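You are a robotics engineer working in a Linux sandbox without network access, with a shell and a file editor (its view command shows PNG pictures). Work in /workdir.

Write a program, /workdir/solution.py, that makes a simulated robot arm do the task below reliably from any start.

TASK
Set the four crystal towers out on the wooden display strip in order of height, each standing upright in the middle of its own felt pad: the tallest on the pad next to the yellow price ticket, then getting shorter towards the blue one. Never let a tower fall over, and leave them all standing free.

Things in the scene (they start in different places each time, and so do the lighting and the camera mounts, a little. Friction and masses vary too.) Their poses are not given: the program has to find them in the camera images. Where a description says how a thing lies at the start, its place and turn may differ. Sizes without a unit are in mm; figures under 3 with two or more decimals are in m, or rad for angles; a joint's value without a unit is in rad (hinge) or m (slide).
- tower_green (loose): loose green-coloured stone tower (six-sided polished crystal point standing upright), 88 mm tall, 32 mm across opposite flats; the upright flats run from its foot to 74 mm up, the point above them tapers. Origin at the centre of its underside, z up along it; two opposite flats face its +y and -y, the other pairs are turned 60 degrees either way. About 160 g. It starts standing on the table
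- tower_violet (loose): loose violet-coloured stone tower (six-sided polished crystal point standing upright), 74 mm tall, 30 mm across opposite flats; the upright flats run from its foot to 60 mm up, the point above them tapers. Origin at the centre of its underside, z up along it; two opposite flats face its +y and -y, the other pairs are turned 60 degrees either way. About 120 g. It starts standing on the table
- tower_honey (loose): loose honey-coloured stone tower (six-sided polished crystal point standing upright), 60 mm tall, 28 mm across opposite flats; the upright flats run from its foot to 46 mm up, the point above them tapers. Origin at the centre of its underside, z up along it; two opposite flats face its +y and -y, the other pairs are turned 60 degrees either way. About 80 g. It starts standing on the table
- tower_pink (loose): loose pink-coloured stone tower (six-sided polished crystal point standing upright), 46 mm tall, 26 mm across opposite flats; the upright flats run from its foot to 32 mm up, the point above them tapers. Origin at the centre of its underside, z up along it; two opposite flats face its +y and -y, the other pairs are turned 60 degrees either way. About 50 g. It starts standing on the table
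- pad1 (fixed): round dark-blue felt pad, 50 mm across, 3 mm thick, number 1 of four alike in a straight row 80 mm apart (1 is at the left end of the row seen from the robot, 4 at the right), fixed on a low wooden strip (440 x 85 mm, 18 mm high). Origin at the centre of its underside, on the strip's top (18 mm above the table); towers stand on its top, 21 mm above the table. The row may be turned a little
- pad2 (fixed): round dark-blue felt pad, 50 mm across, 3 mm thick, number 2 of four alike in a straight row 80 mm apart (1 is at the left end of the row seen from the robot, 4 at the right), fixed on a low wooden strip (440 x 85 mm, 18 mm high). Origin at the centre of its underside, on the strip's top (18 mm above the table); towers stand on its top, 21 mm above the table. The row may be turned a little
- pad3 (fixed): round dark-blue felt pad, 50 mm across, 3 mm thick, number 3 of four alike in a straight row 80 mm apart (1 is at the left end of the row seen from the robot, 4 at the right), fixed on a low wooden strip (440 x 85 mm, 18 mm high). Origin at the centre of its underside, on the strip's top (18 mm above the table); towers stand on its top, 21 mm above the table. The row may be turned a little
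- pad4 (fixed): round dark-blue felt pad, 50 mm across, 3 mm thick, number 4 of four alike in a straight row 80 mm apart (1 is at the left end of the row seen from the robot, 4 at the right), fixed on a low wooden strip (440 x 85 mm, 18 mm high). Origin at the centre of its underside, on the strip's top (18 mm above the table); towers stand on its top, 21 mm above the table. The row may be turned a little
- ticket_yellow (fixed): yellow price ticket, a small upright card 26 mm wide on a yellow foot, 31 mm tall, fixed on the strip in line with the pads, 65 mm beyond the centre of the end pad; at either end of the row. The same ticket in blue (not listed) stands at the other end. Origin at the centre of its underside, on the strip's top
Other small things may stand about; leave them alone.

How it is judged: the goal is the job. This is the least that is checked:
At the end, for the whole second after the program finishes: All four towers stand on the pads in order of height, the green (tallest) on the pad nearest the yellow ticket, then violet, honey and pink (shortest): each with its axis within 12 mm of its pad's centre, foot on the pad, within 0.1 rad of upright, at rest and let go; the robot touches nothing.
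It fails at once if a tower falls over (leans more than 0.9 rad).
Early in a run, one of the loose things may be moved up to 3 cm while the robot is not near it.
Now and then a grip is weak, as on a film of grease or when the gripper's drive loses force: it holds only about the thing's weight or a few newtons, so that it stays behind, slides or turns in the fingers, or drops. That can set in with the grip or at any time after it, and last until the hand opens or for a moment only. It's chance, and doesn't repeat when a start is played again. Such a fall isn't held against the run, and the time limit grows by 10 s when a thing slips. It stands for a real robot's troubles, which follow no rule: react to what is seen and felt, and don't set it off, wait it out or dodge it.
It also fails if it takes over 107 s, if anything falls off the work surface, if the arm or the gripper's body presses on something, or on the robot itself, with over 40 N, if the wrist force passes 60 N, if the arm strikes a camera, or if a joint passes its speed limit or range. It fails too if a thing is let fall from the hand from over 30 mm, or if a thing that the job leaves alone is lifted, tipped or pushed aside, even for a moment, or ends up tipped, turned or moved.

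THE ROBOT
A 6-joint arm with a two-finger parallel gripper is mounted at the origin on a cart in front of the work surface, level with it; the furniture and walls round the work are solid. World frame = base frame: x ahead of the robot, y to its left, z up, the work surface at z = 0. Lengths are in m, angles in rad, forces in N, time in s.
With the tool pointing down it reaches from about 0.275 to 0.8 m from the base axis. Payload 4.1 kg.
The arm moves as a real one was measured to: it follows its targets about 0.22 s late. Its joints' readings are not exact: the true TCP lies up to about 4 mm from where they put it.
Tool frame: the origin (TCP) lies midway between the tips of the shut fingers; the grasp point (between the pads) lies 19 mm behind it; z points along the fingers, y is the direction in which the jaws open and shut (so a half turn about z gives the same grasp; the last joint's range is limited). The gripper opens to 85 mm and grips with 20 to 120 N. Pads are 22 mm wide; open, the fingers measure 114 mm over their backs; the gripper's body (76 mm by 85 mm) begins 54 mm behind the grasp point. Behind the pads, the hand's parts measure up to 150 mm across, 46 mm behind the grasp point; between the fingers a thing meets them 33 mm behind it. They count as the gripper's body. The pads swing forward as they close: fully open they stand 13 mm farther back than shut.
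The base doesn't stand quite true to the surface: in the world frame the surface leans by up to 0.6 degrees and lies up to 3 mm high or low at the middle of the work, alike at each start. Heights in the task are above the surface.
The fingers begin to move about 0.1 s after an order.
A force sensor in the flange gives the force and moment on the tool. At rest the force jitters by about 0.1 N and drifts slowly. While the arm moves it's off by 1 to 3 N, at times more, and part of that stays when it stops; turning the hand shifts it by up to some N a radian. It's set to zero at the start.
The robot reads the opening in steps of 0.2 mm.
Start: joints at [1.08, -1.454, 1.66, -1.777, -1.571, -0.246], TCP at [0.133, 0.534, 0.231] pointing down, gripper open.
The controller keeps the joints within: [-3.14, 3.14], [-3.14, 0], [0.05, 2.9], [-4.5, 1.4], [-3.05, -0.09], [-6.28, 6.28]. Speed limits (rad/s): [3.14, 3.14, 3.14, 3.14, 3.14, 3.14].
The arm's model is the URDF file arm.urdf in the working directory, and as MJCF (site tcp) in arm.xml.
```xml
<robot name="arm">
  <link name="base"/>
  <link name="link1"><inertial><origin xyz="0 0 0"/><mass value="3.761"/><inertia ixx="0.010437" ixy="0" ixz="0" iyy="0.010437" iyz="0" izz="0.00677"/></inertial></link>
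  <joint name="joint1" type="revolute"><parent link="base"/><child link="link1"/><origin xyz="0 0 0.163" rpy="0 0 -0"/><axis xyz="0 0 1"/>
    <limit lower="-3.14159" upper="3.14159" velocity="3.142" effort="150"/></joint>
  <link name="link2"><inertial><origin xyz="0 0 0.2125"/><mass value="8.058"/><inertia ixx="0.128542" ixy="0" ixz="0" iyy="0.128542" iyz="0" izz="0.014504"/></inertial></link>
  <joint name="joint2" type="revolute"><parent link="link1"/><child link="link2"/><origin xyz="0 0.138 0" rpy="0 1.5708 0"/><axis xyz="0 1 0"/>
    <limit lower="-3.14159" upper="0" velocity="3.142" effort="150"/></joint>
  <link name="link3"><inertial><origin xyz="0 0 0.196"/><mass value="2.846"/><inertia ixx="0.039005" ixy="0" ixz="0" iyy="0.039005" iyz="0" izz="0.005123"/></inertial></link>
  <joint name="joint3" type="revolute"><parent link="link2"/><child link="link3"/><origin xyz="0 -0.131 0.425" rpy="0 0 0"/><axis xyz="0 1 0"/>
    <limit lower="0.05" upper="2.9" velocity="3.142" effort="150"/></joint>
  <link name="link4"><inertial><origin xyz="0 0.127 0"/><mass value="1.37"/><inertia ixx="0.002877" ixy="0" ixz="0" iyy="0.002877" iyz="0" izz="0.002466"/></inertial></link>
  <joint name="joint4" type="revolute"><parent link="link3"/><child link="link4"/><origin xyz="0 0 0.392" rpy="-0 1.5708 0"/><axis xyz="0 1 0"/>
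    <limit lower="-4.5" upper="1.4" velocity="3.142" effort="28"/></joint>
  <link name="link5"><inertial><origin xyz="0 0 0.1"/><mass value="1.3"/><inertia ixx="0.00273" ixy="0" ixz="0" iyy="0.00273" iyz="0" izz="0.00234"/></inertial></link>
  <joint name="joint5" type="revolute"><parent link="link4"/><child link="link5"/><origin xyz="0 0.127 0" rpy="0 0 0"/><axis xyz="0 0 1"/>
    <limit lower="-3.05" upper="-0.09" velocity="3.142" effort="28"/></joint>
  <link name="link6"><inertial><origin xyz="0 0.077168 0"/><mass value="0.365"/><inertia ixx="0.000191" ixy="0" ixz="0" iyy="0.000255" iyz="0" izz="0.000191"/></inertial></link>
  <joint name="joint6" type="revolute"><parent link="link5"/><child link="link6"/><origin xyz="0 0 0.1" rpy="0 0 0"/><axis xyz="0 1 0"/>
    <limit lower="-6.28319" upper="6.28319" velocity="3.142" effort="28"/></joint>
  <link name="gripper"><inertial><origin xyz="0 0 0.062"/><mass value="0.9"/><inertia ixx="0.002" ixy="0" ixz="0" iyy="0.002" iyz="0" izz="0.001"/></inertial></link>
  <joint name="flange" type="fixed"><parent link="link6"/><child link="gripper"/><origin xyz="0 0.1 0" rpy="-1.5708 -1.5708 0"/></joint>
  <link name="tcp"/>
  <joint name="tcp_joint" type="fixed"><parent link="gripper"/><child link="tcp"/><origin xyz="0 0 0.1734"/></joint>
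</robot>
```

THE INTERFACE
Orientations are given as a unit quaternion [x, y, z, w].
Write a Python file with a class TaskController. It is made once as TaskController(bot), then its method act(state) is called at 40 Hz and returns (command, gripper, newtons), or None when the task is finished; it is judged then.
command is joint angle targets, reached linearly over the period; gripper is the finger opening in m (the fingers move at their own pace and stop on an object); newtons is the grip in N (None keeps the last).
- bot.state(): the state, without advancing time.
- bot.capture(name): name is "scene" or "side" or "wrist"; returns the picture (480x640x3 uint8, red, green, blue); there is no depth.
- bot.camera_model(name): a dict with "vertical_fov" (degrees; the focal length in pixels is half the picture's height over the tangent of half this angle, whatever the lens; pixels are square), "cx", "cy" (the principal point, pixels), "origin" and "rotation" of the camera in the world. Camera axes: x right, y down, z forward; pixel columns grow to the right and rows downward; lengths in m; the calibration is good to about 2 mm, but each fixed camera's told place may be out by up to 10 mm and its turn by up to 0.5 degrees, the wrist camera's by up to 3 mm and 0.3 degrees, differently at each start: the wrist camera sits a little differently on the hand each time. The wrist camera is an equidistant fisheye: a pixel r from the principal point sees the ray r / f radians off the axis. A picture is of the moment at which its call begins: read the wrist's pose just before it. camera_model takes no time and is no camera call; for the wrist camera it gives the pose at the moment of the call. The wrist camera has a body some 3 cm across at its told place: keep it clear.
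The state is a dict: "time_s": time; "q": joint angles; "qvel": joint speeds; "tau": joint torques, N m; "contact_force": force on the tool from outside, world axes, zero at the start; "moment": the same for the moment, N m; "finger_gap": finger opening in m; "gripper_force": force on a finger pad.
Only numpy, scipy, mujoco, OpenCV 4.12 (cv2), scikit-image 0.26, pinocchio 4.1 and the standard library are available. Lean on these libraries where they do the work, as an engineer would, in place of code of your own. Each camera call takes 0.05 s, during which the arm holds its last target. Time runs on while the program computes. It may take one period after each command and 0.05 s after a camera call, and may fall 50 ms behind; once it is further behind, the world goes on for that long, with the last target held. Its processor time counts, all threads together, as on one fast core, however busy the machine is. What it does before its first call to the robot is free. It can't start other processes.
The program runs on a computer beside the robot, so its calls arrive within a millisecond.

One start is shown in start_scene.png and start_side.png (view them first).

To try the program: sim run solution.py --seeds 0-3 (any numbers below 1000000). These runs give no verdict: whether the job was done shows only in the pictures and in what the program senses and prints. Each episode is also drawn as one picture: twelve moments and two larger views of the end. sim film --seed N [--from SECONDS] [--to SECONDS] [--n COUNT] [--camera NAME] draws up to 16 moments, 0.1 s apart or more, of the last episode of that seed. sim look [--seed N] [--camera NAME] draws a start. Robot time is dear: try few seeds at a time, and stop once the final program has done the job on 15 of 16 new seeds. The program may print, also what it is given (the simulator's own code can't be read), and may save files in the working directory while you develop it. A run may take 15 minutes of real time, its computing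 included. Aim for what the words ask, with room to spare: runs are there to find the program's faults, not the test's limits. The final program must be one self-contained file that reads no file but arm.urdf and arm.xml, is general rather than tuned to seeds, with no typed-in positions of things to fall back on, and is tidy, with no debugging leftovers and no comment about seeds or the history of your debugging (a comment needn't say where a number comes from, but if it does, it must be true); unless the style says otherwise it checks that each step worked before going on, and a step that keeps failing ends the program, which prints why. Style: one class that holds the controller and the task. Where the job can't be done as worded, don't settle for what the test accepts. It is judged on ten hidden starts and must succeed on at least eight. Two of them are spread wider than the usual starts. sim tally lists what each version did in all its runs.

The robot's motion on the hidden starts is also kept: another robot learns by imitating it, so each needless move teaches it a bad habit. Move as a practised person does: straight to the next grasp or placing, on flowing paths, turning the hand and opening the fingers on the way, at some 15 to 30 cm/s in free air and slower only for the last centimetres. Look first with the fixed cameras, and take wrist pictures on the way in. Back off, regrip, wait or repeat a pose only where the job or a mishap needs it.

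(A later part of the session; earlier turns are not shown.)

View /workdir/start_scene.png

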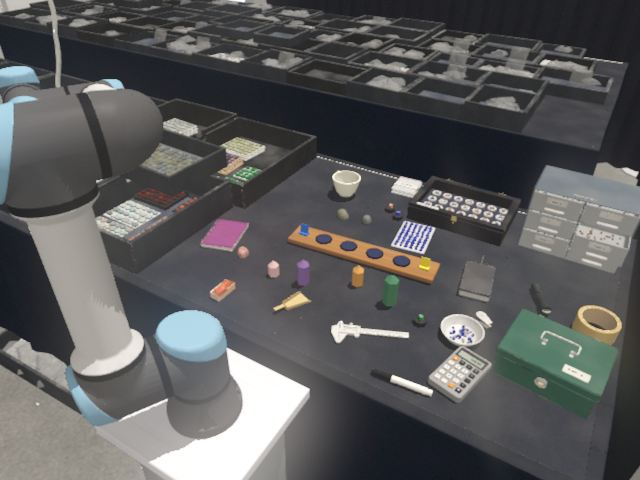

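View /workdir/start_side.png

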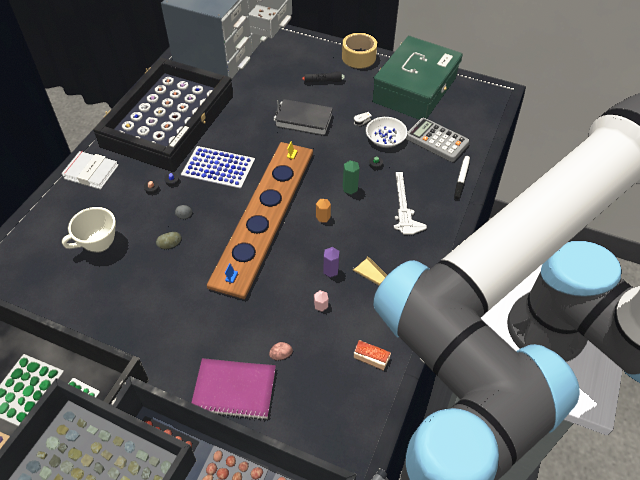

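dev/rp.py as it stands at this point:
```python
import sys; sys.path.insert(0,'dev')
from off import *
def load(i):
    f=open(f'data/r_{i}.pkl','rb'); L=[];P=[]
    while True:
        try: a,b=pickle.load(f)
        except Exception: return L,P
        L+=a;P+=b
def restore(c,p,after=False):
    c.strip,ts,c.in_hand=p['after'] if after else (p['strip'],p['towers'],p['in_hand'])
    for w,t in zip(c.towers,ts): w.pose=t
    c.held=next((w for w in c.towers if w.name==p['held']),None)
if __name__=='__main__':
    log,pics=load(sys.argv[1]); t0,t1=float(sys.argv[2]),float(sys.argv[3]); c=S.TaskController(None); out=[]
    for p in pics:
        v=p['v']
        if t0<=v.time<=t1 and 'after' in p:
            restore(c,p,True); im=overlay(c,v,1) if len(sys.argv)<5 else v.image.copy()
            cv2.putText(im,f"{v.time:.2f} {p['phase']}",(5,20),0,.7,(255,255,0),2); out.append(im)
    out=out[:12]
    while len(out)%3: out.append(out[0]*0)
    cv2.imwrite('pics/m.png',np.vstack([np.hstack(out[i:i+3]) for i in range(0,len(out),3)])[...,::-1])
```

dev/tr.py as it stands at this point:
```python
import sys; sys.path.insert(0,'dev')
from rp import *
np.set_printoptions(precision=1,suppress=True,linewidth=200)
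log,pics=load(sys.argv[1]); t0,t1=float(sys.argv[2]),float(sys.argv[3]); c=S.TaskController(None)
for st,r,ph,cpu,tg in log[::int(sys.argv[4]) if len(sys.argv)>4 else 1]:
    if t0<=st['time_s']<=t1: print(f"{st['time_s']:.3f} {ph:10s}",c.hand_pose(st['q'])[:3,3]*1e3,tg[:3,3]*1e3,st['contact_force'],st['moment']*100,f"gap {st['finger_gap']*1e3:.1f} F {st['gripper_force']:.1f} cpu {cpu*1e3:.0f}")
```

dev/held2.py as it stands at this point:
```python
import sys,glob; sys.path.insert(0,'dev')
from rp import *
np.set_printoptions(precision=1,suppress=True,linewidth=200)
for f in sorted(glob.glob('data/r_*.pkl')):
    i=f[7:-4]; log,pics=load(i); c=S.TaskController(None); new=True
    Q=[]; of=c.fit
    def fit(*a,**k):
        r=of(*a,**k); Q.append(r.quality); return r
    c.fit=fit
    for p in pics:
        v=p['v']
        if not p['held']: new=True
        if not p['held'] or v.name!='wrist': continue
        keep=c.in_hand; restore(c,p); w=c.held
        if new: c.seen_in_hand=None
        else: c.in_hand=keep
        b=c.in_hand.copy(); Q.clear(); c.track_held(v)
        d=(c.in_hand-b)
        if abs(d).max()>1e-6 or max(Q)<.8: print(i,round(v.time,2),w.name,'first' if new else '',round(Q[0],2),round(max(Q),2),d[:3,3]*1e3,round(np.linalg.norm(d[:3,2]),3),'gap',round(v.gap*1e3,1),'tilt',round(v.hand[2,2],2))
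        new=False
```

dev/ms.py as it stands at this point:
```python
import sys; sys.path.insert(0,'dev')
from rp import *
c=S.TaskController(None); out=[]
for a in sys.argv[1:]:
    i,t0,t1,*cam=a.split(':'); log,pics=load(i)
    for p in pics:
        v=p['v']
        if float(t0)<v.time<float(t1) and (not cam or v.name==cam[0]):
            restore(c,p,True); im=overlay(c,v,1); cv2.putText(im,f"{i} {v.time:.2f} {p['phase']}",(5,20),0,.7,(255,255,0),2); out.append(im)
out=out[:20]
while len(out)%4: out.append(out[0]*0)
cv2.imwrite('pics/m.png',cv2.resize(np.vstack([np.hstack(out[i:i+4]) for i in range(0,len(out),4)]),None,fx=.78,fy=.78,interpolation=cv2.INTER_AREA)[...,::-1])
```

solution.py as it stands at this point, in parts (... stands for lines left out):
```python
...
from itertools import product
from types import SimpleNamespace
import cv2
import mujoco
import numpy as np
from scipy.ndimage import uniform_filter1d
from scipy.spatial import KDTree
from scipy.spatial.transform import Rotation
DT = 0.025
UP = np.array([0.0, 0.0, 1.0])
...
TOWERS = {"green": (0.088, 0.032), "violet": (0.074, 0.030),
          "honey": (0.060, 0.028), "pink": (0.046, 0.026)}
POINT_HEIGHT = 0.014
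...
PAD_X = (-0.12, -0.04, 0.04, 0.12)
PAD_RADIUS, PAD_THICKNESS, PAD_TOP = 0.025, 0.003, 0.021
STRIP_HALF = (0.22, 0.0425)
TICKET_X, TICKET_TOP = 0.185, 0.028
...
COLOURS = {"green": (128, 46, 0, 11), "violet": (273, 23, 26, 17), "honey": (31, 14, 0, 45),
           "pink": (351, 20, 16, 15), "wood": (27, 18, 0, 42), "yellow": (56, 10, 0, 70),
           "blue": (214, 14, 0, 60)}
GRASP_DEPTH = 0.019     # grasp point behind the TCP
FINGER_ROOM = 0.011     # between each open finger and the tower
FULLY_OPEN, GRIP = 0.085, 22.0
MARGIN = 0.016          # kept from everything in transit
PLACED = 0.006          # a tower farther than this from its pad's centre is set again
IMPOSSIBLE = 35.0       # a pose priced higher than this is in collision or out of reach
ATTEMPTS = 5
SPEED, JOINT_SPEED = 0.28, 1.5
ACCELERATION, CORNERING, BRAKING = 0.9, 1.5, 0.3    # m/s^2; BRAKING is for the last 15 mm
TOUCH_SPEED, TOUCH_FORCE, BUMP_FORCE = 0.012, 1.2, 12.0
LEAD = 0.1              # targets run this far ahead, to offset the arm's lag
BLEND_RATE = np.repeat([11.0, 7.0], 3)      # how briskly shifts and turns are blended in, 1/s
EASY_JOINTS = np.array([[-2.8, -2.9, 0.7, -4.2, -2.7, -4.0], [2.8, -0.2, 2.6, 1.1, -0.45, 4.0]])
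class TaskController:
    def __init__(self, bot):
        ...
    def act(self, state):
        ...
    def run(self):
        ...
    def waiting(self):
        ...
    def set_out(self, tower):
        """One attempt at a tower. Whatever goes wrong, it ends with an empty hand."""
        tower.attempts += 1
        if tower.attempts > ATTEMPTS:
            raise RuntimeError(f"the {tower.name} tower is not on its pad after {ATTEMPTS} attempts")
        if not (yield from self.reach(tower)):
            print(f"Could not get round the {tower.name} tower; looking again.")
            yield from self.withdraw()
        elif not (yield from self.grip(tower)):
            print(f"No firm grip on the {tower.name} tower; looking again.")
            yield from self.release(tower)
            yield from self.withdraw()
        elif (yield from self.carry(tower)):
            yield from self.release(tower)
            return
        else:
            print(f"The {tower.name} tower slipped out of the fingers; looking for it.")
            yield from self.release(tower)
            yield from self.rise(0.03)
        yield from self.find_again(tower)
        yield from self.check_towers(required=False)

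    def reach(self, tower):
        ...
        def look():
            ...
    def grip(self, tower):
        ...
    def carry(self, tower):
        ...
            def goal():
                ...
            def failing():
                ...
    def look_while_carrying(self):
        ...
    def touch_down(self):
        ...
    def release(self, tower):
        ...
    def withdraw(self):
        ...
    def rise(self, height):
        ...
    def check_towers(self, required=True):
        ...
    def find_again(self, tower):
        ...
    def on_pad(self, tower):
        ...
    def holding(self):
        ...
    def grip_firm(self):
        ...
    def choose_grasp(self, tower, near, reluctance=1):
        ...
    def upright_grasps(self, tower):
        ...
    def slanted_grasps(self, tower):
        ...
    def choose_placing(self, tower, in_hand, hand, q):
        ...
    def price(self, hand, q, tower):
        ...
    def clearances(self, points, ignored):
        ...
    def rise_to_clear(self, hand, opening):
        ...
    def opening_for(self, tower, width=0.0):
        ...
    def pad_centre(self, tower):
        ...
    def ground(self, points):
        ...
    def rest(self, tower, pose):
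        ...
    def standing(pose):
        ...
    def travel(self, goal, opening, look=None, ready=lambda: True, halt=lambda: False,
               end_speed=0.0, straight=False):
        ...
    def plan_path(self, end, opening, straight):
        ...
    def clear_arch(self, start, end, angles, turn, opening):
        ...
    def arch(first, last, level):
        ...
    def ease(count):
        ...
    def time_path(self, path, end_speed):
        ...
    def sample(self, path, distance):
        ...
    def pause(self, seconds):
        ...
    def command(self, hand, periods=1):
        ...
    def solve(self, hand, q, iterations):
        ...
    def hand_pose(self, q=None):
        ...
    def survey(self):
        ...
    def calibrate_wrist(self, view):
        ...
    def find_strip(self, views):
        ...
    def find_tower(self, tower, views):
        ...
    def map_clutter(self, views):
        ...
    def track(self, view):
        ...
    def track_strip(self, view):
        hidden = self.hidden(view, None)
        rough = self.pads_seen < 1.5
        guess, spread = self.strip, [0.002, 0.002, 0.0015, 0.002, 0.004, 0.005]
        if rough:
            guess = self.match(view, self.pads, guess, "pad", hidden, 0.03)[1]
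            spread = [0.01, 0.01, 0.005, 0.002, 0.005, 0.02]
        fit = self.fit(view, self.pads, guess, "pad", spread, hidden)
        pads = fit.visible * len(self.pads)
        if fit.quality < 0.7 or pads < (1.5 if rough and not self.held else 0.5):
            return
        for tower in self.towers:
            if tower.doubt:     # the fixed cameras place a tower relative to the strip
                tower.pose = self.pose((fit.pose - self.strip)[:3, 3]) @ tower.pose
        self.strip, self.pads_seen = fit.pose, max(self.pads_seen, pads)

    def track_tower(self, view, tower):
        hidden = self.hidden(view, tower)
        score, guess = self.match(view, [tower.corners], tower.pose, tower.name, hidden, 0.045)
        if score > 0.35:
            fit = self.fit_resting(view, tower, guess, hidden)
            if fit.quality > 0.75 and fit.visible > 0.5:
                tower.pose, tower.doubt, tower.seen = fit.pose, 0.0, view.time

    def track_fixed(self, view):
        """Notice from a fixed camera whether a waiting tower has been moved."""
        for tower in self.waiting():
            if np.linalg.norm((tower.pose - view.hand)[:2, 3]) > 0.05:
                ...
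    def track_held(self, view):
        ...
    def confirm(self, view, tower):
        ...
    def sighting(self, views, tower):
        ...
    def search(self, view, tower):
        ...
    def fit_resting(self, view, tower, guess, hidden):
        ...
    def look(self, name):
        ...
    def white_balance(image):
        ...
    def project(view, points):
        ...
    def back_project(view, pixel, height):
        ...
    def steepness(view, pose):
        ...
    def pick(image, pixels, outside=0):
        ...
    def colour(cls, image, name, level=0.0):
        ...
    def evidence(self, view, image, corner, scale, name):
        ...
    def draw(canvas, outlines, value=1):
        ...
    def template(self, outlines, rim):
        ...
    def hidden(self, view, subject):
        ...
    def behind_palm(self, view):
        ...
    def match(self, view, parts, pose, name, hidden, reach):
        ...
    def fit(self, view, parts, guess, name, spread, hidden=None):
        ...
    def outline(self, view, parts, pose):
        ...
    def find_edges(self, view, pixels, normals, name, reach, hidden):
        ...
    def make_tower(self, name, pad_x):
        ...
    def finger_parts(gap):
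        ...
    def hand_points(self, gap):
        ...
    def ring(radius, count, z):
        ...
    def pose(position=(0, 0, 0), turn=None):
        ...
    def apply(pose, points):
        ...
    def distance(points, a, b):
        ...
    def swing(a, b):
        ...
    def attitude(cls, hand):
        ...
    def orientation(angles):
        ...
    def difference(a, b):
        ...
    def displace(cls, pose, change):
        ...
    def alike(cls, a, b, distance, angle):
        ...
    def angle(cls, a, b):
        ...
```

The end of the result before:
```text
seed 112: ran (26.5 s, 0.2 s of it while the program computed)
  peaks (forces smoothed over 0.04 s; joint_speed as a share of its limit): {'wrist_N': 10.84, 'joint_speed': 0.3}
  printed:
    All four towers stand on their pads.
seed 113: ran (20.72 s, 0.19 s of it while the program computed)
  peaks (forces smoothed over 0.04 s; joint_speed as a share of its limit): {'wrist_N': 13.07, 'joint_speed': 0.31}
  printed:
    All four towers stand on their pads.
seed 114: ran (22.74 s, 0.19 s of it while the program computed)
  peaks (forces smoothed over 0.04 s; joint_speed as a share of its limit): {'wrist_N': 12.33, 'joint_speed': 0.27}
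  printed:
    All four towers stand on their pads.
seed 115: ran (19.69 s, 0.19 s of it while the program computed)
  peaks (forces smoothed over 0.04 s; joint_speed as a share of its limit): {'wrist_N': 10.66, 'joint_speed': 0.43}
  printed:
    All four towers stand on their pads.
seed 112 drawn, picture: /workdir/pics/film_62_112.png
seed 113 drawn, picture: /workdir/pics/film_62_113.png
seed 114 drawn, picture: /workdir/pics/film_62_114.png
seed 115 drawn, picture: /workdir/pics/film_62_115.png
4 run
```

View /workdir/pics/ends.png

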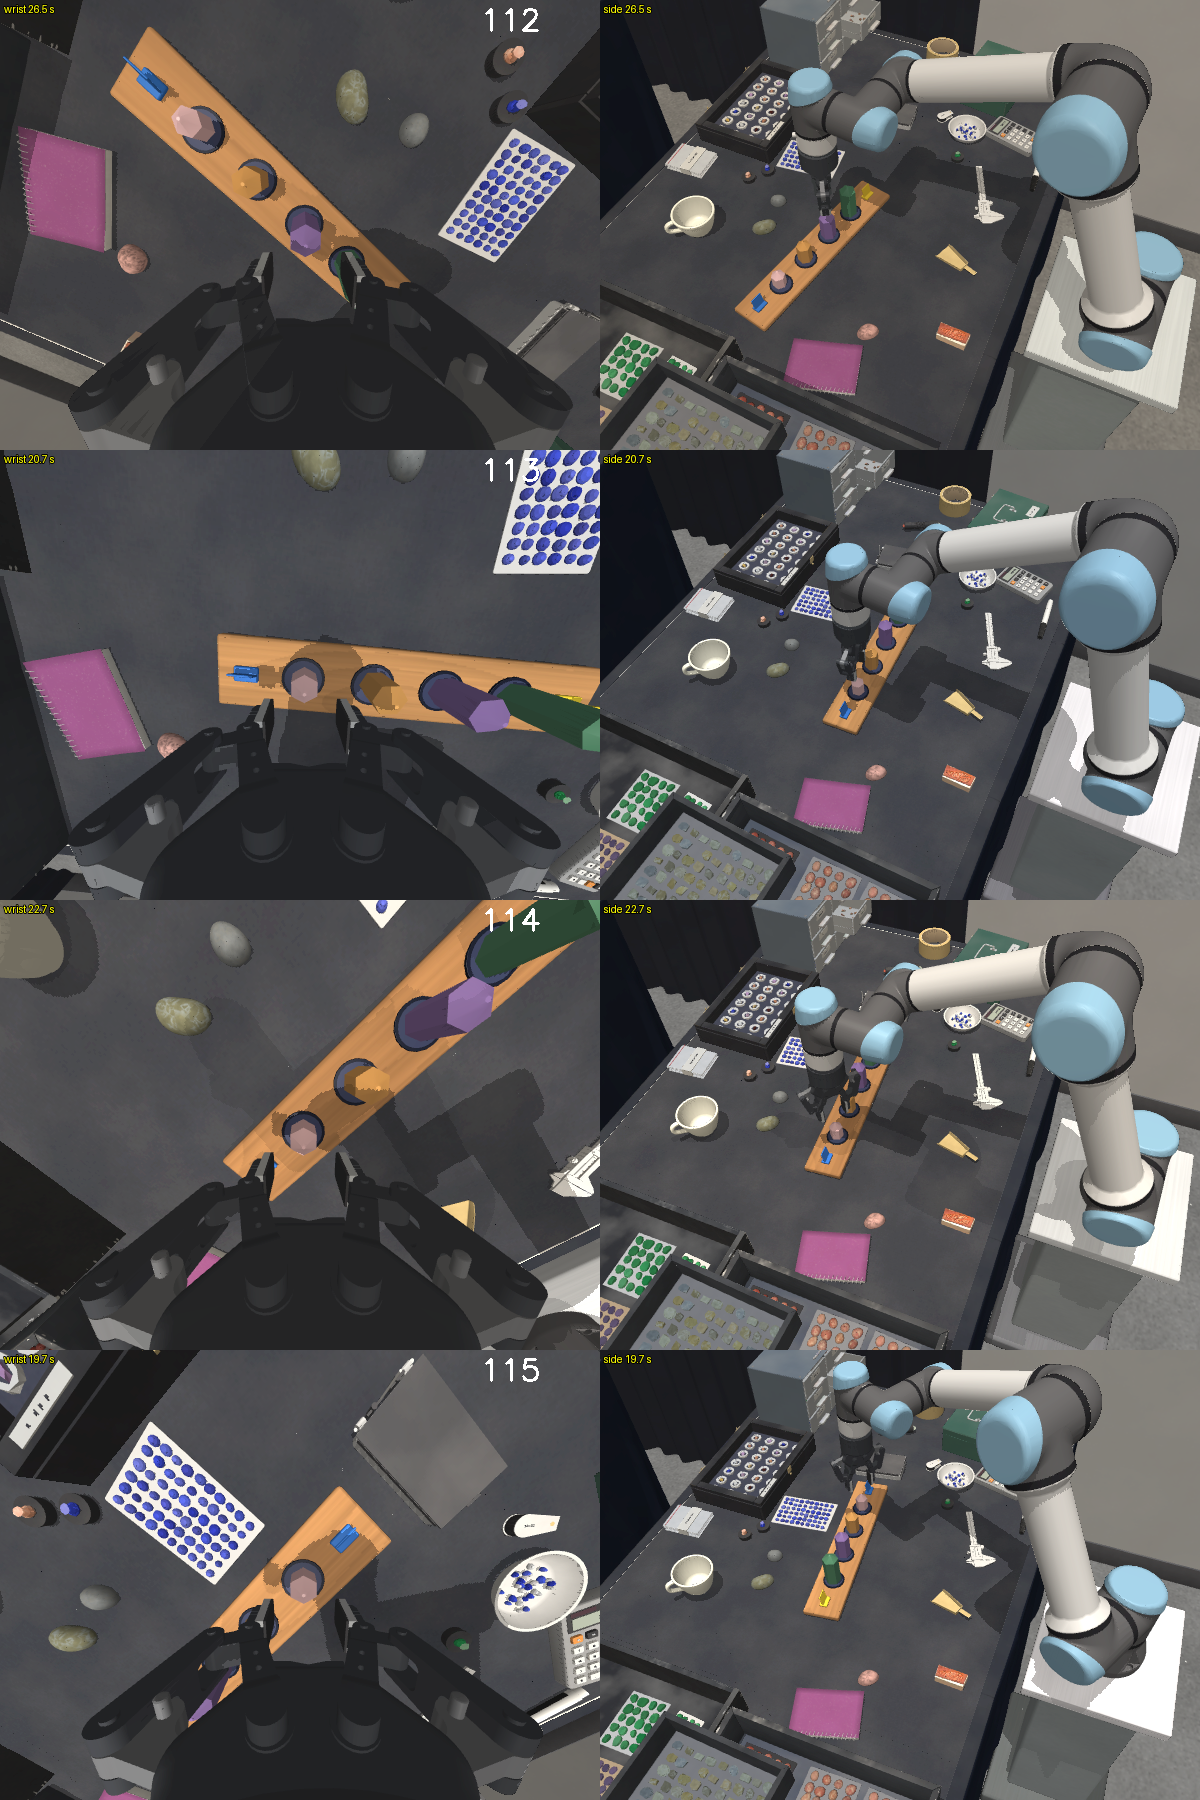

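```bash
cd /workdir && sim film --seed 112 --from 20 --to 26.4 --n 16 --camera wrist; sim film --seed 112 --from 8.4 --to 12.9 --n 16 --camera wrist; ls -t pics | head -2
```

```text
picture: /workdir/pics/part_4_112.png
picture: /workdir/pics/part_5_112.png
part_5_112.png
part_4_112.png
```

View /workdir/pics/part_4_112.png

View /workdir/pics/part_5_112.png

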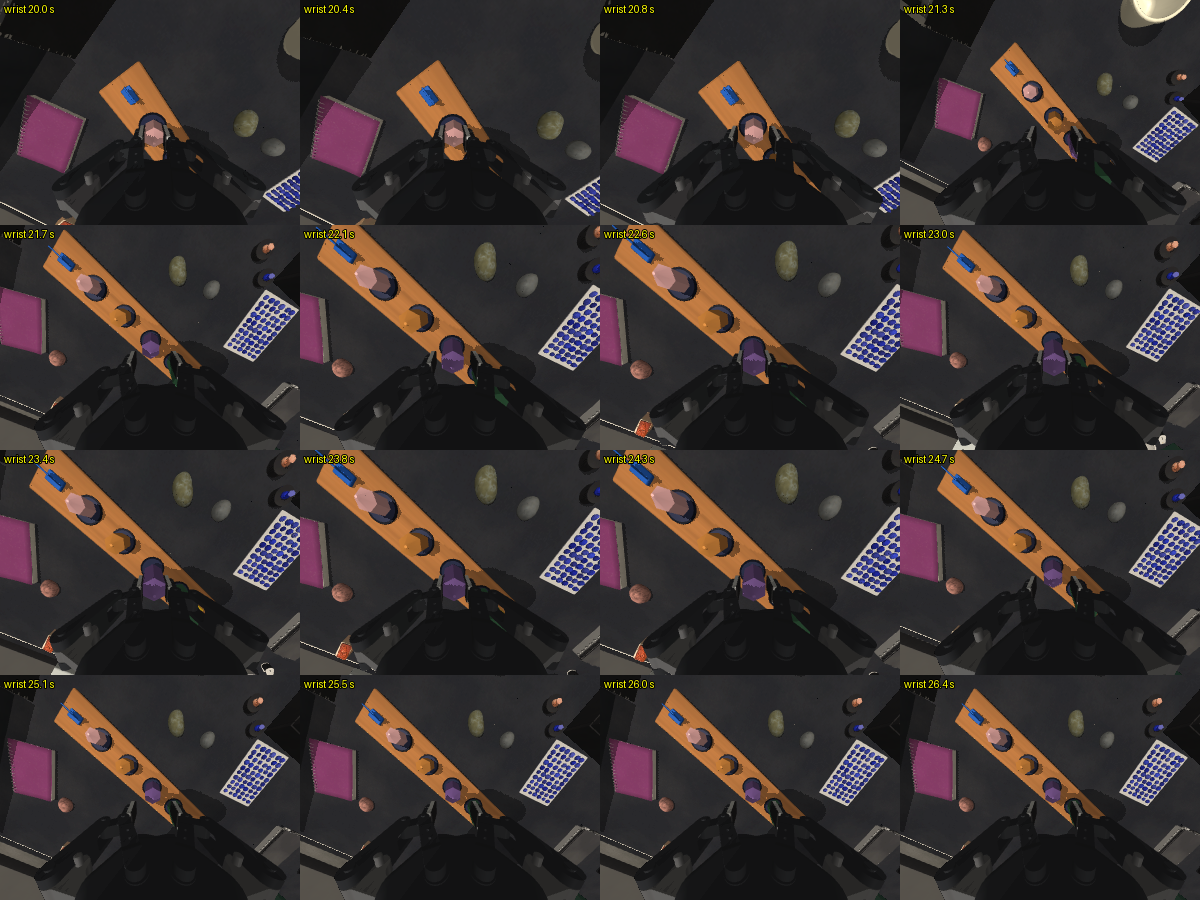

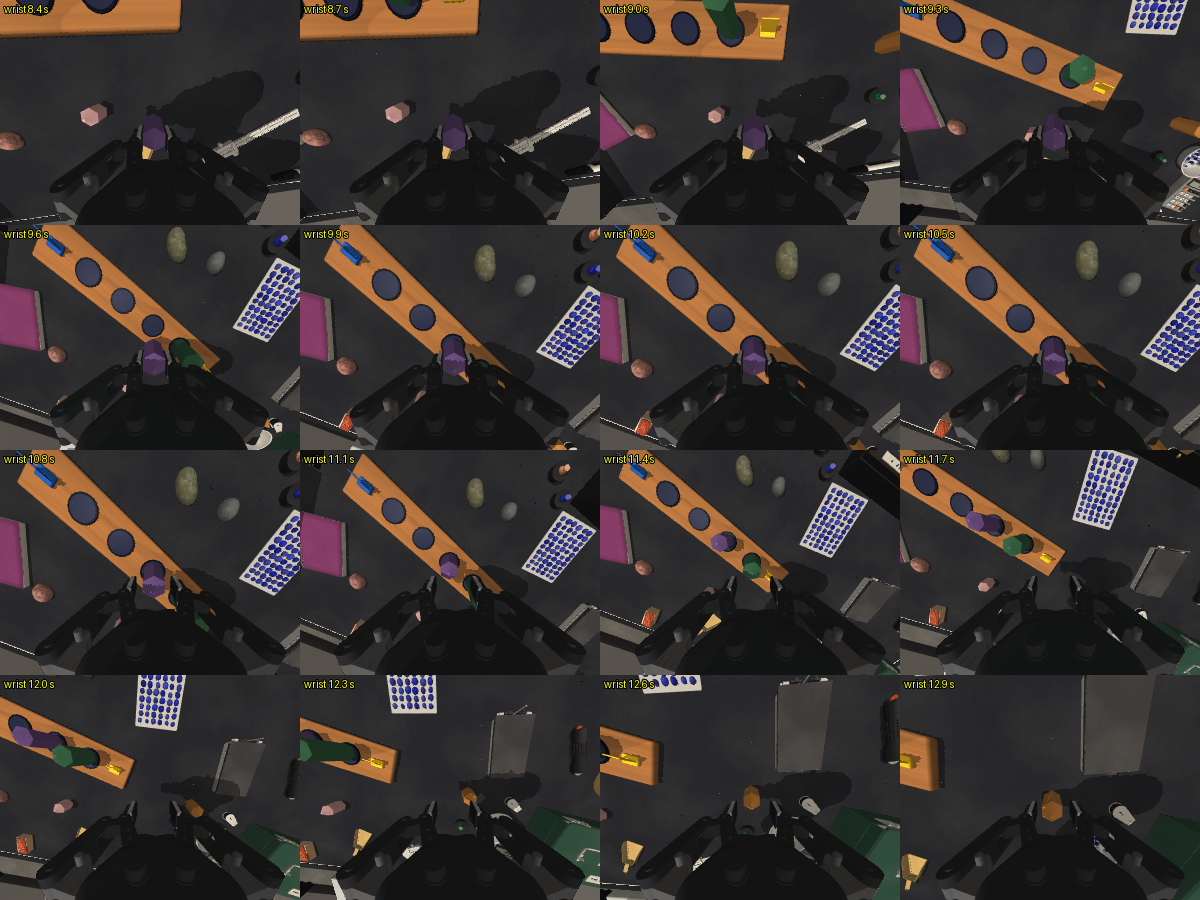

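```bash
cd /workdir && sim run dev/logged.py --seeds 112; cat > dev/placed.py <<'E'
import sys,glob; sys.path.insert(0,'dev')
from rp import *
np.set_printoptions(precision=1,suppress=True,linewidth=200)
ids=sys.argv[1:]
for i in ids:
    log,pics=load(i); c=S.TaskController(None)
    for p in pics:
        if 'after' not in p or p['strip'] is None: continue
        restore(c,p,True); v=p['v']
        o=[(np.linalg.inv(c.strip)@w.pose)[:2,3]*1e3-[w.pad_x*1e3,0] for w in c.towers]
        print(f"{v.time:5.2f} {v.name:5s} {p['phase']:10s} strip",c.strip[:3,3]*1e3,*[f"{w.name}{x}" for w,x in zip(c.towers,o) if np.linalg.norm(x)<20 and w is not c.held])
E
python3 dev/placed.py $(ls -t data/r_*.pkl | head -1 | sed 's/.*r_//;s/.pkl//')
```

```text
seed 112: ran (28.32 s, 0.19 s of it while the program computed)
  peaks (forces smoothed over 0.04 s; joint_speed as a share of its limit): {'wrist_N': 13.82, 'joint_speed': 0.35}
  printed:
    id 3294
    The grip on the green tower is failing; putting it back.
    All four towers stand on their pads.
    31.7/25N dz-20.6/31N/SLIP | 31.7/23N dz-0.7/24N | 29.6/26N dz0.4/26N | 31.9/22N dz-0.3/30N | 27.5/24N dz2.5/26N | 25.6/24N dz0.4/25N |
    final offsets mm [1.4 1.2 0.4 2.1]
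seed 112 drawn, picture: /workdir/pics/film_63_112.png
1 run
 2.24 wrist reach      strip [650.  113.6  25.2]
 2.62 wrist reach      strip [648.5 113.3  24.7]
 2.97 wrist reach      strip [647.4 113.4  23.9]
 3.34 wrist reach      strip [646.2 114.   22.1]
 3.72 wrist reach      strip [645.1 117.4  20.9]
 4.04 side  grip       strip [645.1 117.4  20.9]
 4.34 wrist carry      strip [645.2 119.1  21.7]
 4.79 wrist carry      strip [645.9 119.2  23.5]
 4.97 wrist carry      strip [646.3 118.9  23.2]
 5.04 wrist carry      strip [645.9 118.3  22.8]
 5.77 wrist carry      strip [645.  118.3  21.5]
 6.14 side  release    strip [645.  118.3  21.5]
 6.52 side  grip       strip [645.  118.3  21.5]
 6.82 wrist carry      strip [645.2 118.9  21.6]
 7.27 wrist carry      strip [645.8 118.9  23.7]
 7.72 wrist carry      strip [647.9 119.6  22.8]
 8.14 wrist carry      strip [646.2 118.1  22.4]
 8.69 side  release    strip [646.2 118.1  22.4] green[ 1.5 -0.9]
 9.29 wrist reach      strip [645.  117.8  24.1] green[ 2.  -2.2]
 9.74 wrist reach      strip [644.8 116.8  22.6] green[ 2.9 -2.3]
10.19 wrist reach      strip [645.6 117.6  23. ] green[ 2.  -1.6]
10.52 side  grip       strip [645.6 117.6  23. ] green[ 2.  -1.6]
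10.82 wrist carry      strip [645.6 117.6  23. ] green[ 2.  -1.6]
11.22 wrist carry      strip [647.2 119.9  24.5] green[-0.5 -0.3]
11.59 wrist carry      strip [647.6 121.7  23.6] green[ 1.5 -4.5]
11.97 wrist carry      strip [648.5 120.1  23.4] green[ 2.8 -3.2]
12.34 wrist carry      strip [646.8 118.5  23.3] green[ 4.8 -5.3]
12.77 side  release    strip [646.8 118.5  23.3] green[ 4.8 -5.3] violet[ 1.7 -1.2]
13.42 wrist reach      strip [647.1 116.8  24.8] green[ 6.4 -5.7] violet[ 3.3 -0.9]
13.54 wrist reach      strip [647.3 116.   23.5] green[ 7.2 -5.5] violet[ 4.  -0.6]
13.64 wrist reach      strip [647.1 115.7  22.7] green[ 7.4 -5.5] violet[ 4.3 -0.7]
13.74 wrist reach      strip [646.7 116.3  22.3] green[ 6.9 -5.8] violet[ 3.8 -1.1]
13.84 wrist reach      strip [646.3 117.5  22. ] green[ 2.2 -2.7] violet[ 2.4 -1.7]
14.02 wrist reach      strip [645.8 117.8  22.5] green[ 2.  -2.6] violet[ 2.4 -1.7]
14.34 side  grip       strip [645.8 117.8  22.5] green[ 2.  -2.6] violet[ 2.4 -1.7]
14.64 wrist carry      strip [646.  118.1  23.4] violet[ 2.4 -1.7]
15.17 wrist carry      strip [646.2 117.8  24.5] violet[ 2.3 -1.6]
15.67 wrist carry      strip [646.1 117.9  23. ] violet[ 2.3 -1.7]
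16.24 side  release    strip [646.1 117.9  23. ] green[-0.1  0.1] violet[ 2.3 -1.7]
16.84 wrist reach      strip [645.9 116.8  24.5] green[ 1.1 -0. ] violet[ 2.2 -1.6]
17.27 wrist reach      strip [645.1 115.9  21.6] green[ 2.1 -0.8] violet[ 3.2 -2.3]
17.69 wrist reach      strip [644.5 116.   21.4] green[-3.7 -1.7] violet[ 3.1 -2.9]
18.12 wrist reach      strip [644.5 116.   21.4] green[-3.7 -1.7] violet[ 3.1 -2.9]
18.44 side  grip       strip [644.5 116.   21.4] green[-3.7 -1.7] violet[ 3.1 -2.9]
18.74 wrist carry      strip [644.5 116.   21.4] green[-3.7 -1.7] violet[ 3.1 -2.9]
19.17 wrist carry      strip [644.5 116.   21.4] green[-3.7 -1.7] violet[ 3.1 -2.9]
19.57 wrist carry      strip [644.5 116.   21.4] green[ 3.6 -0.2] violet[ 3.1 -2.9]
19.97 wrist carry      strip [645.  121.4  22. ] green[-1.7 -0.3] violet[-2.2 -3.2]
20.39 wrist carry      strip [646.6 120.8  23.4] green[-1.4  1.8] violet[-1.9 -1.4]
20.79 wrist carry      strip [647.9 120.4  24.4] green[-1.3  3.2] violet[-1.7 -0.1]
21.19 wrist carry      strip [647.  118.9  23.5] green[0.3 2. ] violet[-0.1 -0.8]
21.62 side  release    strip [647.  118.9  23.5] green[0.3 2. ] violet[-0.1 -0.8] honey[ 0.5 -0. ]
22.24 wrist reach      strip [645.3 117.9  25.3] green[1.6 0.3] violet[ 1.2 -2.4] honey[ 1.8 -1.6]
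22.69 wrist reach      strip [645.2 117.8  24.2] green[ 1.8 -0.1] violet[ 1.4 -2.6] honey[ 2.  -1.5]
23.17 wrist reach      strip [646.4 118.6  23.4] green[0.8 1. ] violet[ 0.4 -1.5] honey[ 1.  -0.5]
23.47 side  grip       strip [646.4 118.6  23.4] green[0.8 1. ] violet[ 0.4 -1.5] honey[ 1.  -0.5]
23.77 wrist carry      strip [646.7 118.7  24.1] green[0.6 1.3] violet[ 0.1 -1.3] honey[ 0.8 -0.2]
24.19 wrist carry      strip [647.6 118.6  26.2] green[0.6 2. ] violet[ 0.1 -0.4] honey[0.8 0.7]
24.59 wrist carry      strip [649.  121.2  25.3] green[-2.3  2.7] violet[-2.7  0.4] honey[-2.1  1.7]
24.99 wrist carry      strip [648.1 120.6  25.4] green[-1.5  1.8] violet[-2.  -0.4] honey[-1.3  1. ]
25.42 wrist carry      strip [648.1 120.6  25.4] green[-1.5  1.8] violet[-2.  -0.4] honey[-1.3  1. ]
25.89 side  release    strip [648.1 120.6  25.4] green[-1.5  1.8] violet[-2.  -0.4] honey[-1.3  1. ] pink[0. 0.]
26.77 wrist            strip [646.9 119.1  25.1] green[0.2 1.4] violet[-0.2 -1.1] honey[ 0.4 -0.1] pink[ 1.2 -1.7]
26.82 side             strip [646.9 119.1  25.1] green[0.2 1.4] violet[-0.2 -1.1] honey[ 0.4 -0.1] pink[ 1.2 -1.7]
26.87 scene            strip [646.9 119.1  25.1] green[0.2 1.4] violet[-0.2 -1.1] honey[ 0.4 -0.1] pink[ 1.2 -1.7]
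```

```bash
cd /workdir && python3 dev/tr.py 3294 4.2 5.3 2; python3 dev/held2.py | grep 3294; python3 dev/ms.py 3294:3.6:6:wrist
```

View /workdir/pics/m.png

```text
4.242 grip       [ 505.2 -130.8   47.7] [ 505.2 -130.8   47.6] [ 0.5 -1.3  0.8] [-4.9  1.8  4.4] gap 37.1 F 0.0 cpu 0
4.292 grip       [ 505.3 -130.8   47.7] [ 505.2 -130.8   47.6] [ 1.  -1.8  2.5] [-13.3  -1.9   4.1] gap 31.7 F 24.9 cpu 0
4.342 carry      [ 505.3 -130.8   47.8] [ 505.2 -130.8   50.2] [ 0.9 -1.2  2.1] [-11.9   1.6   5.5] gap 31.7 F 25.1 cpu 23
4.442 carry      [ 505.1 -130.7   48. ] [ 505.2 -130.8   54. ] [ 0.6 -0.9 -1.3] [-4.8  2.   3.3] gap 31.7 F 24.7 cpu 0
4.492 carry      [ 505.  -130.7   48.8] [ 505.2 -130.8   60.2] [ 0.  -1.3 -2.6] [-3.8  1.1  2.9] gap 31.7 F 24.7 cpu 0
4.542 carry      [ 504.9 -130.6   51.3] [ 505.2 -130.8   68.2] [ 0.  -0.8 -2.8] [-4.1  2.   2.7] gap 31.7 F 24.7 cpu 0
4.592 carry      [ 504.9 -130.6   55.8] [ 505.2 -130.8   77.3] [-0.3 -1.1 -2.8] [-1.9  0.1  2.3] gap 31.7 F 24.7 cpu 0
4.642 carry      [ 505.  -130.7   62.3] [ 505.9 -129.9   86.5] [-0.2 -1.1 -2.2] [-3.4  0.7  2. ] gap 31.7 F 24.7 cpu 0
4.692 carry      [ 505.2 -130.8   70.3] [ 509.4 -126.    95.2] [-0.2 -2.2 -2.1] [-19.8   2.5   1.6] gap 31.7 F 23.4 cpu 1
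4.742 carry      [ 505.9 -130.4   79. ] [ 515.6 -119.2  102.5] [-1.1 -2.  -1.4] [-18.8  14.3   2.9] gap 31.7 F 23.4 cpu 0
4.792 carry      [ 508.2 -128.2   87.7] [ 528.4 -104.9  111. ] [-1.5 -2.7 -0.5] [-22.7  15.3   2.6] gap 31.7 F 11.1 cpu 27
4.892 carry      [ 518.6 -117.3  102.4] [ 532.8 -100.1  113.1] [-0.1 -0.8 -0.6] [ 0.4 -6.1  2.9] gap 31.5 F 29.4 cpu 0
4.942 carry      [ 524.4 -110.9  107.4] [534.4 -98.3 113.9] [-0.1 -0.9 -0.6] [ 3.3 -5.7  2.7] gap 31.5 F 29.4 cpu 0
5.042 carry      [ 532.3 -101.5  112.6] [ 532.6 -100.3  113.8] [ 0.7 -0.1 -1.3] [ 10.7 -12.1   2.6] gap 31.5 F 29.4 cpu 21
5.142 carry      [534.1 -98.9 113.8] [ 530.2 -102.9  113.3] [ 0.1 -1.3 -1.6] [ 2.  -3.9  2.4] gap 31.5 F 29.4 cpu 0
5.192 carry      [533.6 -99.4 113.8] [ 526.4 -107.1  112. ] [ 0.7 -0.9 -1.8] [ 9.5 -9.8  3.9] gap 31.5 F 29.4 cpu 0
5.242 carry      [ 531.9 -101.1  113.5] [ 521.3 -112.7  108.7] [ 0.7 -0.4 -1.5] [  8.3 -10.6   3.1] gap 31.5 F 29.4 cpu 0
5.292 carry      [ 529.1 -104.4  112.7] [ 515.7 -118.9  102.5] [ 1.  -0.2 -1.5] [ 9.6 -9.6  1.6] gap 31.5 F 29.4 cpu 0
3294 4.97 green  1.0 1.0 [-1.3 -0.3  3.1] 0.021 gap 31.5 tilt -1.0
```

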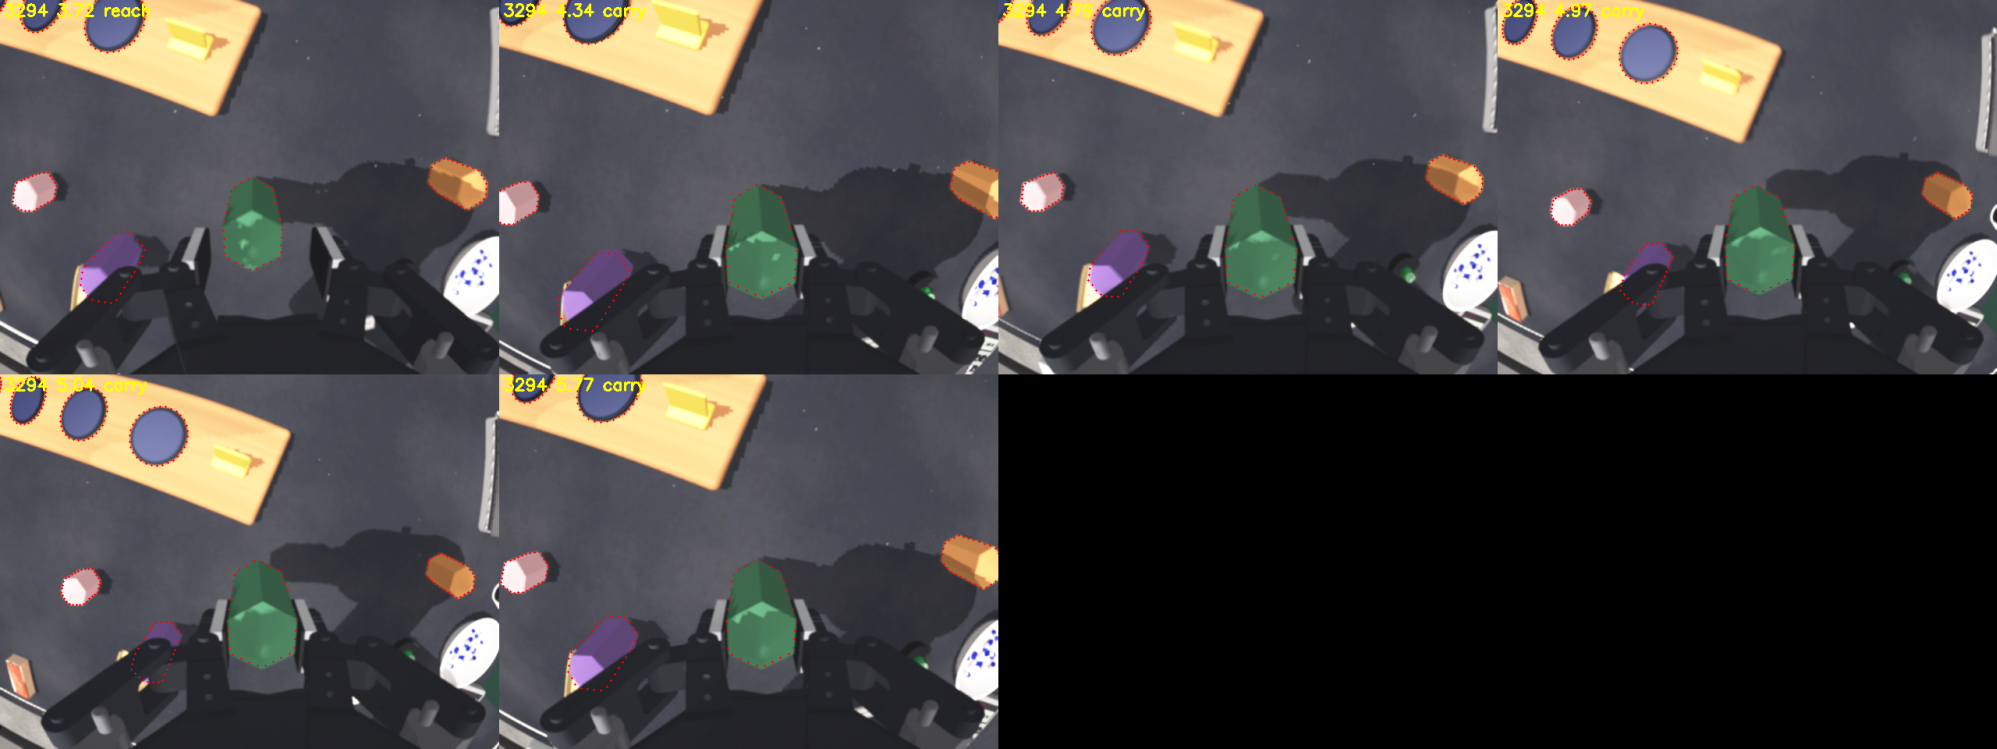

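```bash
cd /workdir && cat > dev/placed2.py <<'E'
import sys,glob; sys.path.insert(0,'dev')
from rp import *
np.set_printoptions(precision=1,suppress=True,linewidth=200)
R=[]
for f in sorted(glob.glob('data/r_*.pkl')):
    i=f[7:-4]; log,pics=load(i); c=S.TaskController(None); rows=[]
    for p in pics:
        v=p['v']
        if 'after' not in p or p['strip'] is None or v.name!='wrist' or v.hand[2,2]>-.9: continue
        restore(c,p,True); fresh=not np.allclose(p['strip'],c.strip)
        for k,w in enumerate(c.towers):
            if w is c.held or not c.standing(w.pose) or np.linalg.norm((w.pose[:3,3]-c.pad_centre(w))[:2])>.012 or c.steepness(v,w.pose)<.5: continue
            h=c.hidden(v,w); sc,g=c.match(v,[w.corners],w.pose,w.name,h,.045)
            if sc<.35: continue
            fit=c.fit_resting(v,w,g,h)
            if fit.quality>.75 and fit.visible>.5:
                o=(np.linalg.inv(c.strip)@fit.pose)[:2,3]*1e3-[w.pad_x*1e3,0]
                rows.append([int(i),v.time,k,fresh,c.steepness(v,w.pose),fit.visible,fit.quality,*o])
    R+=rows
R=np.array(R); np.save('data/placed.npy',R)
E
python3 dev/placed2.py; python3 - <<'E'
import numpy as np
R=np.load('/workdir/data/placed.npy'); e=np.zeros(len(R)); n=np.zeros(len(R))
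for i in set(R[:,0]):
    for k in range(4):
        m=(R[:,0]==i)&(R[:,2]==k)
        if m.any(): e[m]=np.linalg.norm(R[m,7:9]-np.median(R[m,7:9],axis=0),axis=1); n[m]=m.sum()
a=np.linalg.norm(R[:,7:9],axis=1)
def s(name,m): print(name,m.sum(),'dev p50/p95/max',np.percentile(e[m],[50,95,100]).round(1),'abs',np.percentile(a[m],[50,95,100]).round(1))
s('all',n>0); s('stale',R[:,3]==0); s('fresh',R[:,3]==1)
for lo,hi in((.5,.7),(.7,.8),(.8,.9),(.9,1.1)): s(f'fresh steep {lo}',(R[:,3]==1)&(R[:,4]>lo)&(R[:,4]<=hi))
for lo,hi in((.5,.7),(.7,.85),(.85,1.1)): s(f'fresh vis {lo}',(R[:,3]==1)&(R[:,5]>lo)&(R[:,5]<=hi))
np.set_printoptions(precision=2,suppress=True,linewidth=200); print(R[a>4.5])
E
```

```text
all 437 dev p50/p95/max [0.2 1.3 8. ] abs [ 0.9  3.8 25.9]
stale 11 dev p50/p95/max [0.8 2.1 2.5] abs [ 2.6 25.2 25.9]
fresh 426 dev p50/p95/max [0.2 1.2 8. ] abs [0.9 3.4 8.8]
fresh steep 0.5 8 dev p50/p95/max [0.6 1.3 1.3] abs [1.7 2.9 3.4]
fresh steep 0.7 35 dev p50/p95/max [0.9 3.5 6.2] abs [1.6 3.2 4.3]
fresh steep 0.8 75 dev p50/p95/max [0.3 1.  5.1] abs [1.  2.7 6.4]
fresh steep 0.9 308 dev p50/p95/max [0.2 0.9 8. ] abs [0.8 3.6 8.8]
fresh vis 0.5 64 dev p50/p95/max [0.4 2.4 5.8] abs [1.3 3.3 5.2]
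fresh vis 0.7 58 dev p50/p95/max [0.4 1.3 6.2] abs [1.1 2.5 6.4]
fresh vis 0.85 304 dev p50/p95/max [0.2 0.9 8. ] abs [0.8 3.4 8.8]
[[1445.     15.05    1.      1.      0.89    0.56    0.79    4.93    0.24]
 [2048.     14.42    2.      1.      0.94    1.      0.97    2.16    8.37]
 [2048.     14.54    2.      1.      0.93    0.97    0.99    2.22    8.51]
 [2048.     15.14    2.      1.      0.95    1.      0.95    2.16    8.37]
 [2048.     15.54    2.      1.      0.93    1.      0.94    2.15    8.43]
 [2049.      5.88    0.      0.      0.94    0.61    0.99  -19.02   15.32]
 [2049.      7.5     0.      0.      0.99    1.      0.94  -20.1    16.36]
 [2049.      8.82    0.      0.      0.98    1.      0.97  -18.63   14.62]
 [2452.     15.03    0.      1.      0.96    0.62    0.8    -3.2     4.04]
 [2455.      9.58    1.      1.      0.96    1.      0.9    -4.59    2.21]
 [2455.      9.68    1.      1.      0.96    1.      0.91   -4.62    2.17]
 [2455.     10.28    1.      1.      0.99    1.      0.89   -4.61    2.21]
 [2455.     10.68    1.      1.      0.92    0.86    0.9    -5.41    2.02]
 [2500.      6.17    0.      1.      0.97    1.      0.88   -4.19   -3.47]
 [2500.      6.27    0.      1.      0.97    1.      0.88   -4.26   -3.41]
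 [2500.      7.19    0.      1.      0.96    1.      0.95   -4.57   -3.8 ]
 [2500.      7.54    0.      1.      0.86    0.83    0.93   -5.04   -3.99]
 [2500.     10.22    0.      1.      0.91    1.      0.98   -4.56   -3.69]
 [2500.     10.67    0.      1.      0.93    1.      0.86   -4.24   -3.35]
 [2500.     11.69    0.      1.      0.94    1.      0.87   -4.24   -3.4 ]]
```

```bash
cd /workdir && python3 - <<'E'
p='solution.py'; s=open(p).read()
def rep(a,b):
    global s
    assert s.count(a)==1,a; s=s.replace(a,b)
rep('''                tower.pose = self.pose((fit.pose - self.strip)[:3, 3]) @ tower.pose
''','''                tower.pose = self.pose((fit.pose - self.strip)[:3, 3]) @ tower.pose
            elif self.on_pad(tower):
                tower.pose = self.pose(self.apply(fit.pose - self.strip, [tower.pad_x, 0, 0])) @ tower.pose
''')
rep('''            if fit.quality > 0.75 and fit.visible > 0.5:
                tower.pose, tower.doubt, tower.seen = fit.pose, 0.0, view.time
''','''            if fit.quality > 0.75 and fit.visible > 0.5:
                # A slanting or partial view is some millimetres out: too rough to judge a placing by.
                clear = fit.visible > 0.85 and self.steepness(view, fit.pose) > 0.9
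                if clear or not self.on_pad(tower) or np.linalg.norm((fit.pose - tower.pose)[:2, 3]) > 0.01:
                    tower.pose = fit.pose
                tower.doubt, tower.seen = 0.0, view.time
''')
rep('''attempts")
        if not (yield''','''attempts")
        if tower.attempts > 1:
            print(f"Attempt {tower.attempts} at the {tower.name} tower.")
        if not (yield''')
open(p,'w').write(s)
E
cat > dev/placed3.py <<'E'
import sys,glob; sys.path.insert(0,'dev')
from rp import *
np.set_printoptions(precision=1,suppress=True,linewidth=200)
for i in '1445 1446 1612 1613 1614 1615 1647 1655 2882 3294'.split():
    log,pics=load(i); c=S.TaskController(None); mine={}; worst=np.zeros(4); old=np.zeros(4); c.pads_seen=4
    for p in pics:
        v=p['v']
        if 'after' not in p or p['strip'] is None: continue
        restore(c,p)
        for k,w in enumerate(c.towers):
            if w is c.held: mine.pop(k,None)
            elif k in mine: w.pose=c.strip@mine[k]
        if v.name=='wrist': c.track(v)
        for k,w in enumerate(c.towers):
            o=np.linalg.norm((w.pose[:3,3]-c.pad_centre(w))[:2])
            if w is not c.held and (o<.02 or k in mine): mine[k]=np.linalg.inv(c.strip)@w.pose; worst[k]=max(worst[k],o*1e3)
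        restore(c,p,True)
        for k in mine: old[k]=max(old[k],np.linalg.norm((c.towers[k].pose[:3,3]-c.pad_centre(c.towers[k]))[:2])*1e3)
    print(i,'worst believed offset before',old,'now',worst)
E
python3 dev/placed3.py
```

```text
1445 worst believed offset before [1.5 1.4 1.1 0.7] now [0.5 0.6 0.8 0.7]
1446 worst believed offset before [1.9 2.  1.8 0.5] now [0.5 0.7 1.  0.5]
1612 worst believed offset before [2.8 2.6 2.  0.9] now [1.5 1.8 1.6 0.5]
1613 worst believed offset before [1.9 1.8 1.8 0.9] now [1.2 1.1 1.1 0.2]
1614 worst believed offset before [2.  2.  1.7 1. ] now [1.2 1.1 1.2 0.1]
1615 worst believed offset before [3.  1.4 1.9 0.7] now [0.6 0.7 0.9 0.2]
1647 worst believed offset before [1.9 0.7 0.9 0.6] now [0.5 0.6 0.8 0.2]
1655 worst believed offset before [2.3 2.  1.8 0.7] now [0.4 0.8 0.7 0.2]
2882 worst believed offset before [3.2 1.6 1.6 0.6] now [2.8 0.4 0.6 0.6]
3294 worst believed offset before [9.3 4.4 2.7 2.1] now [3.3 2.9 0.5 2.1]
```

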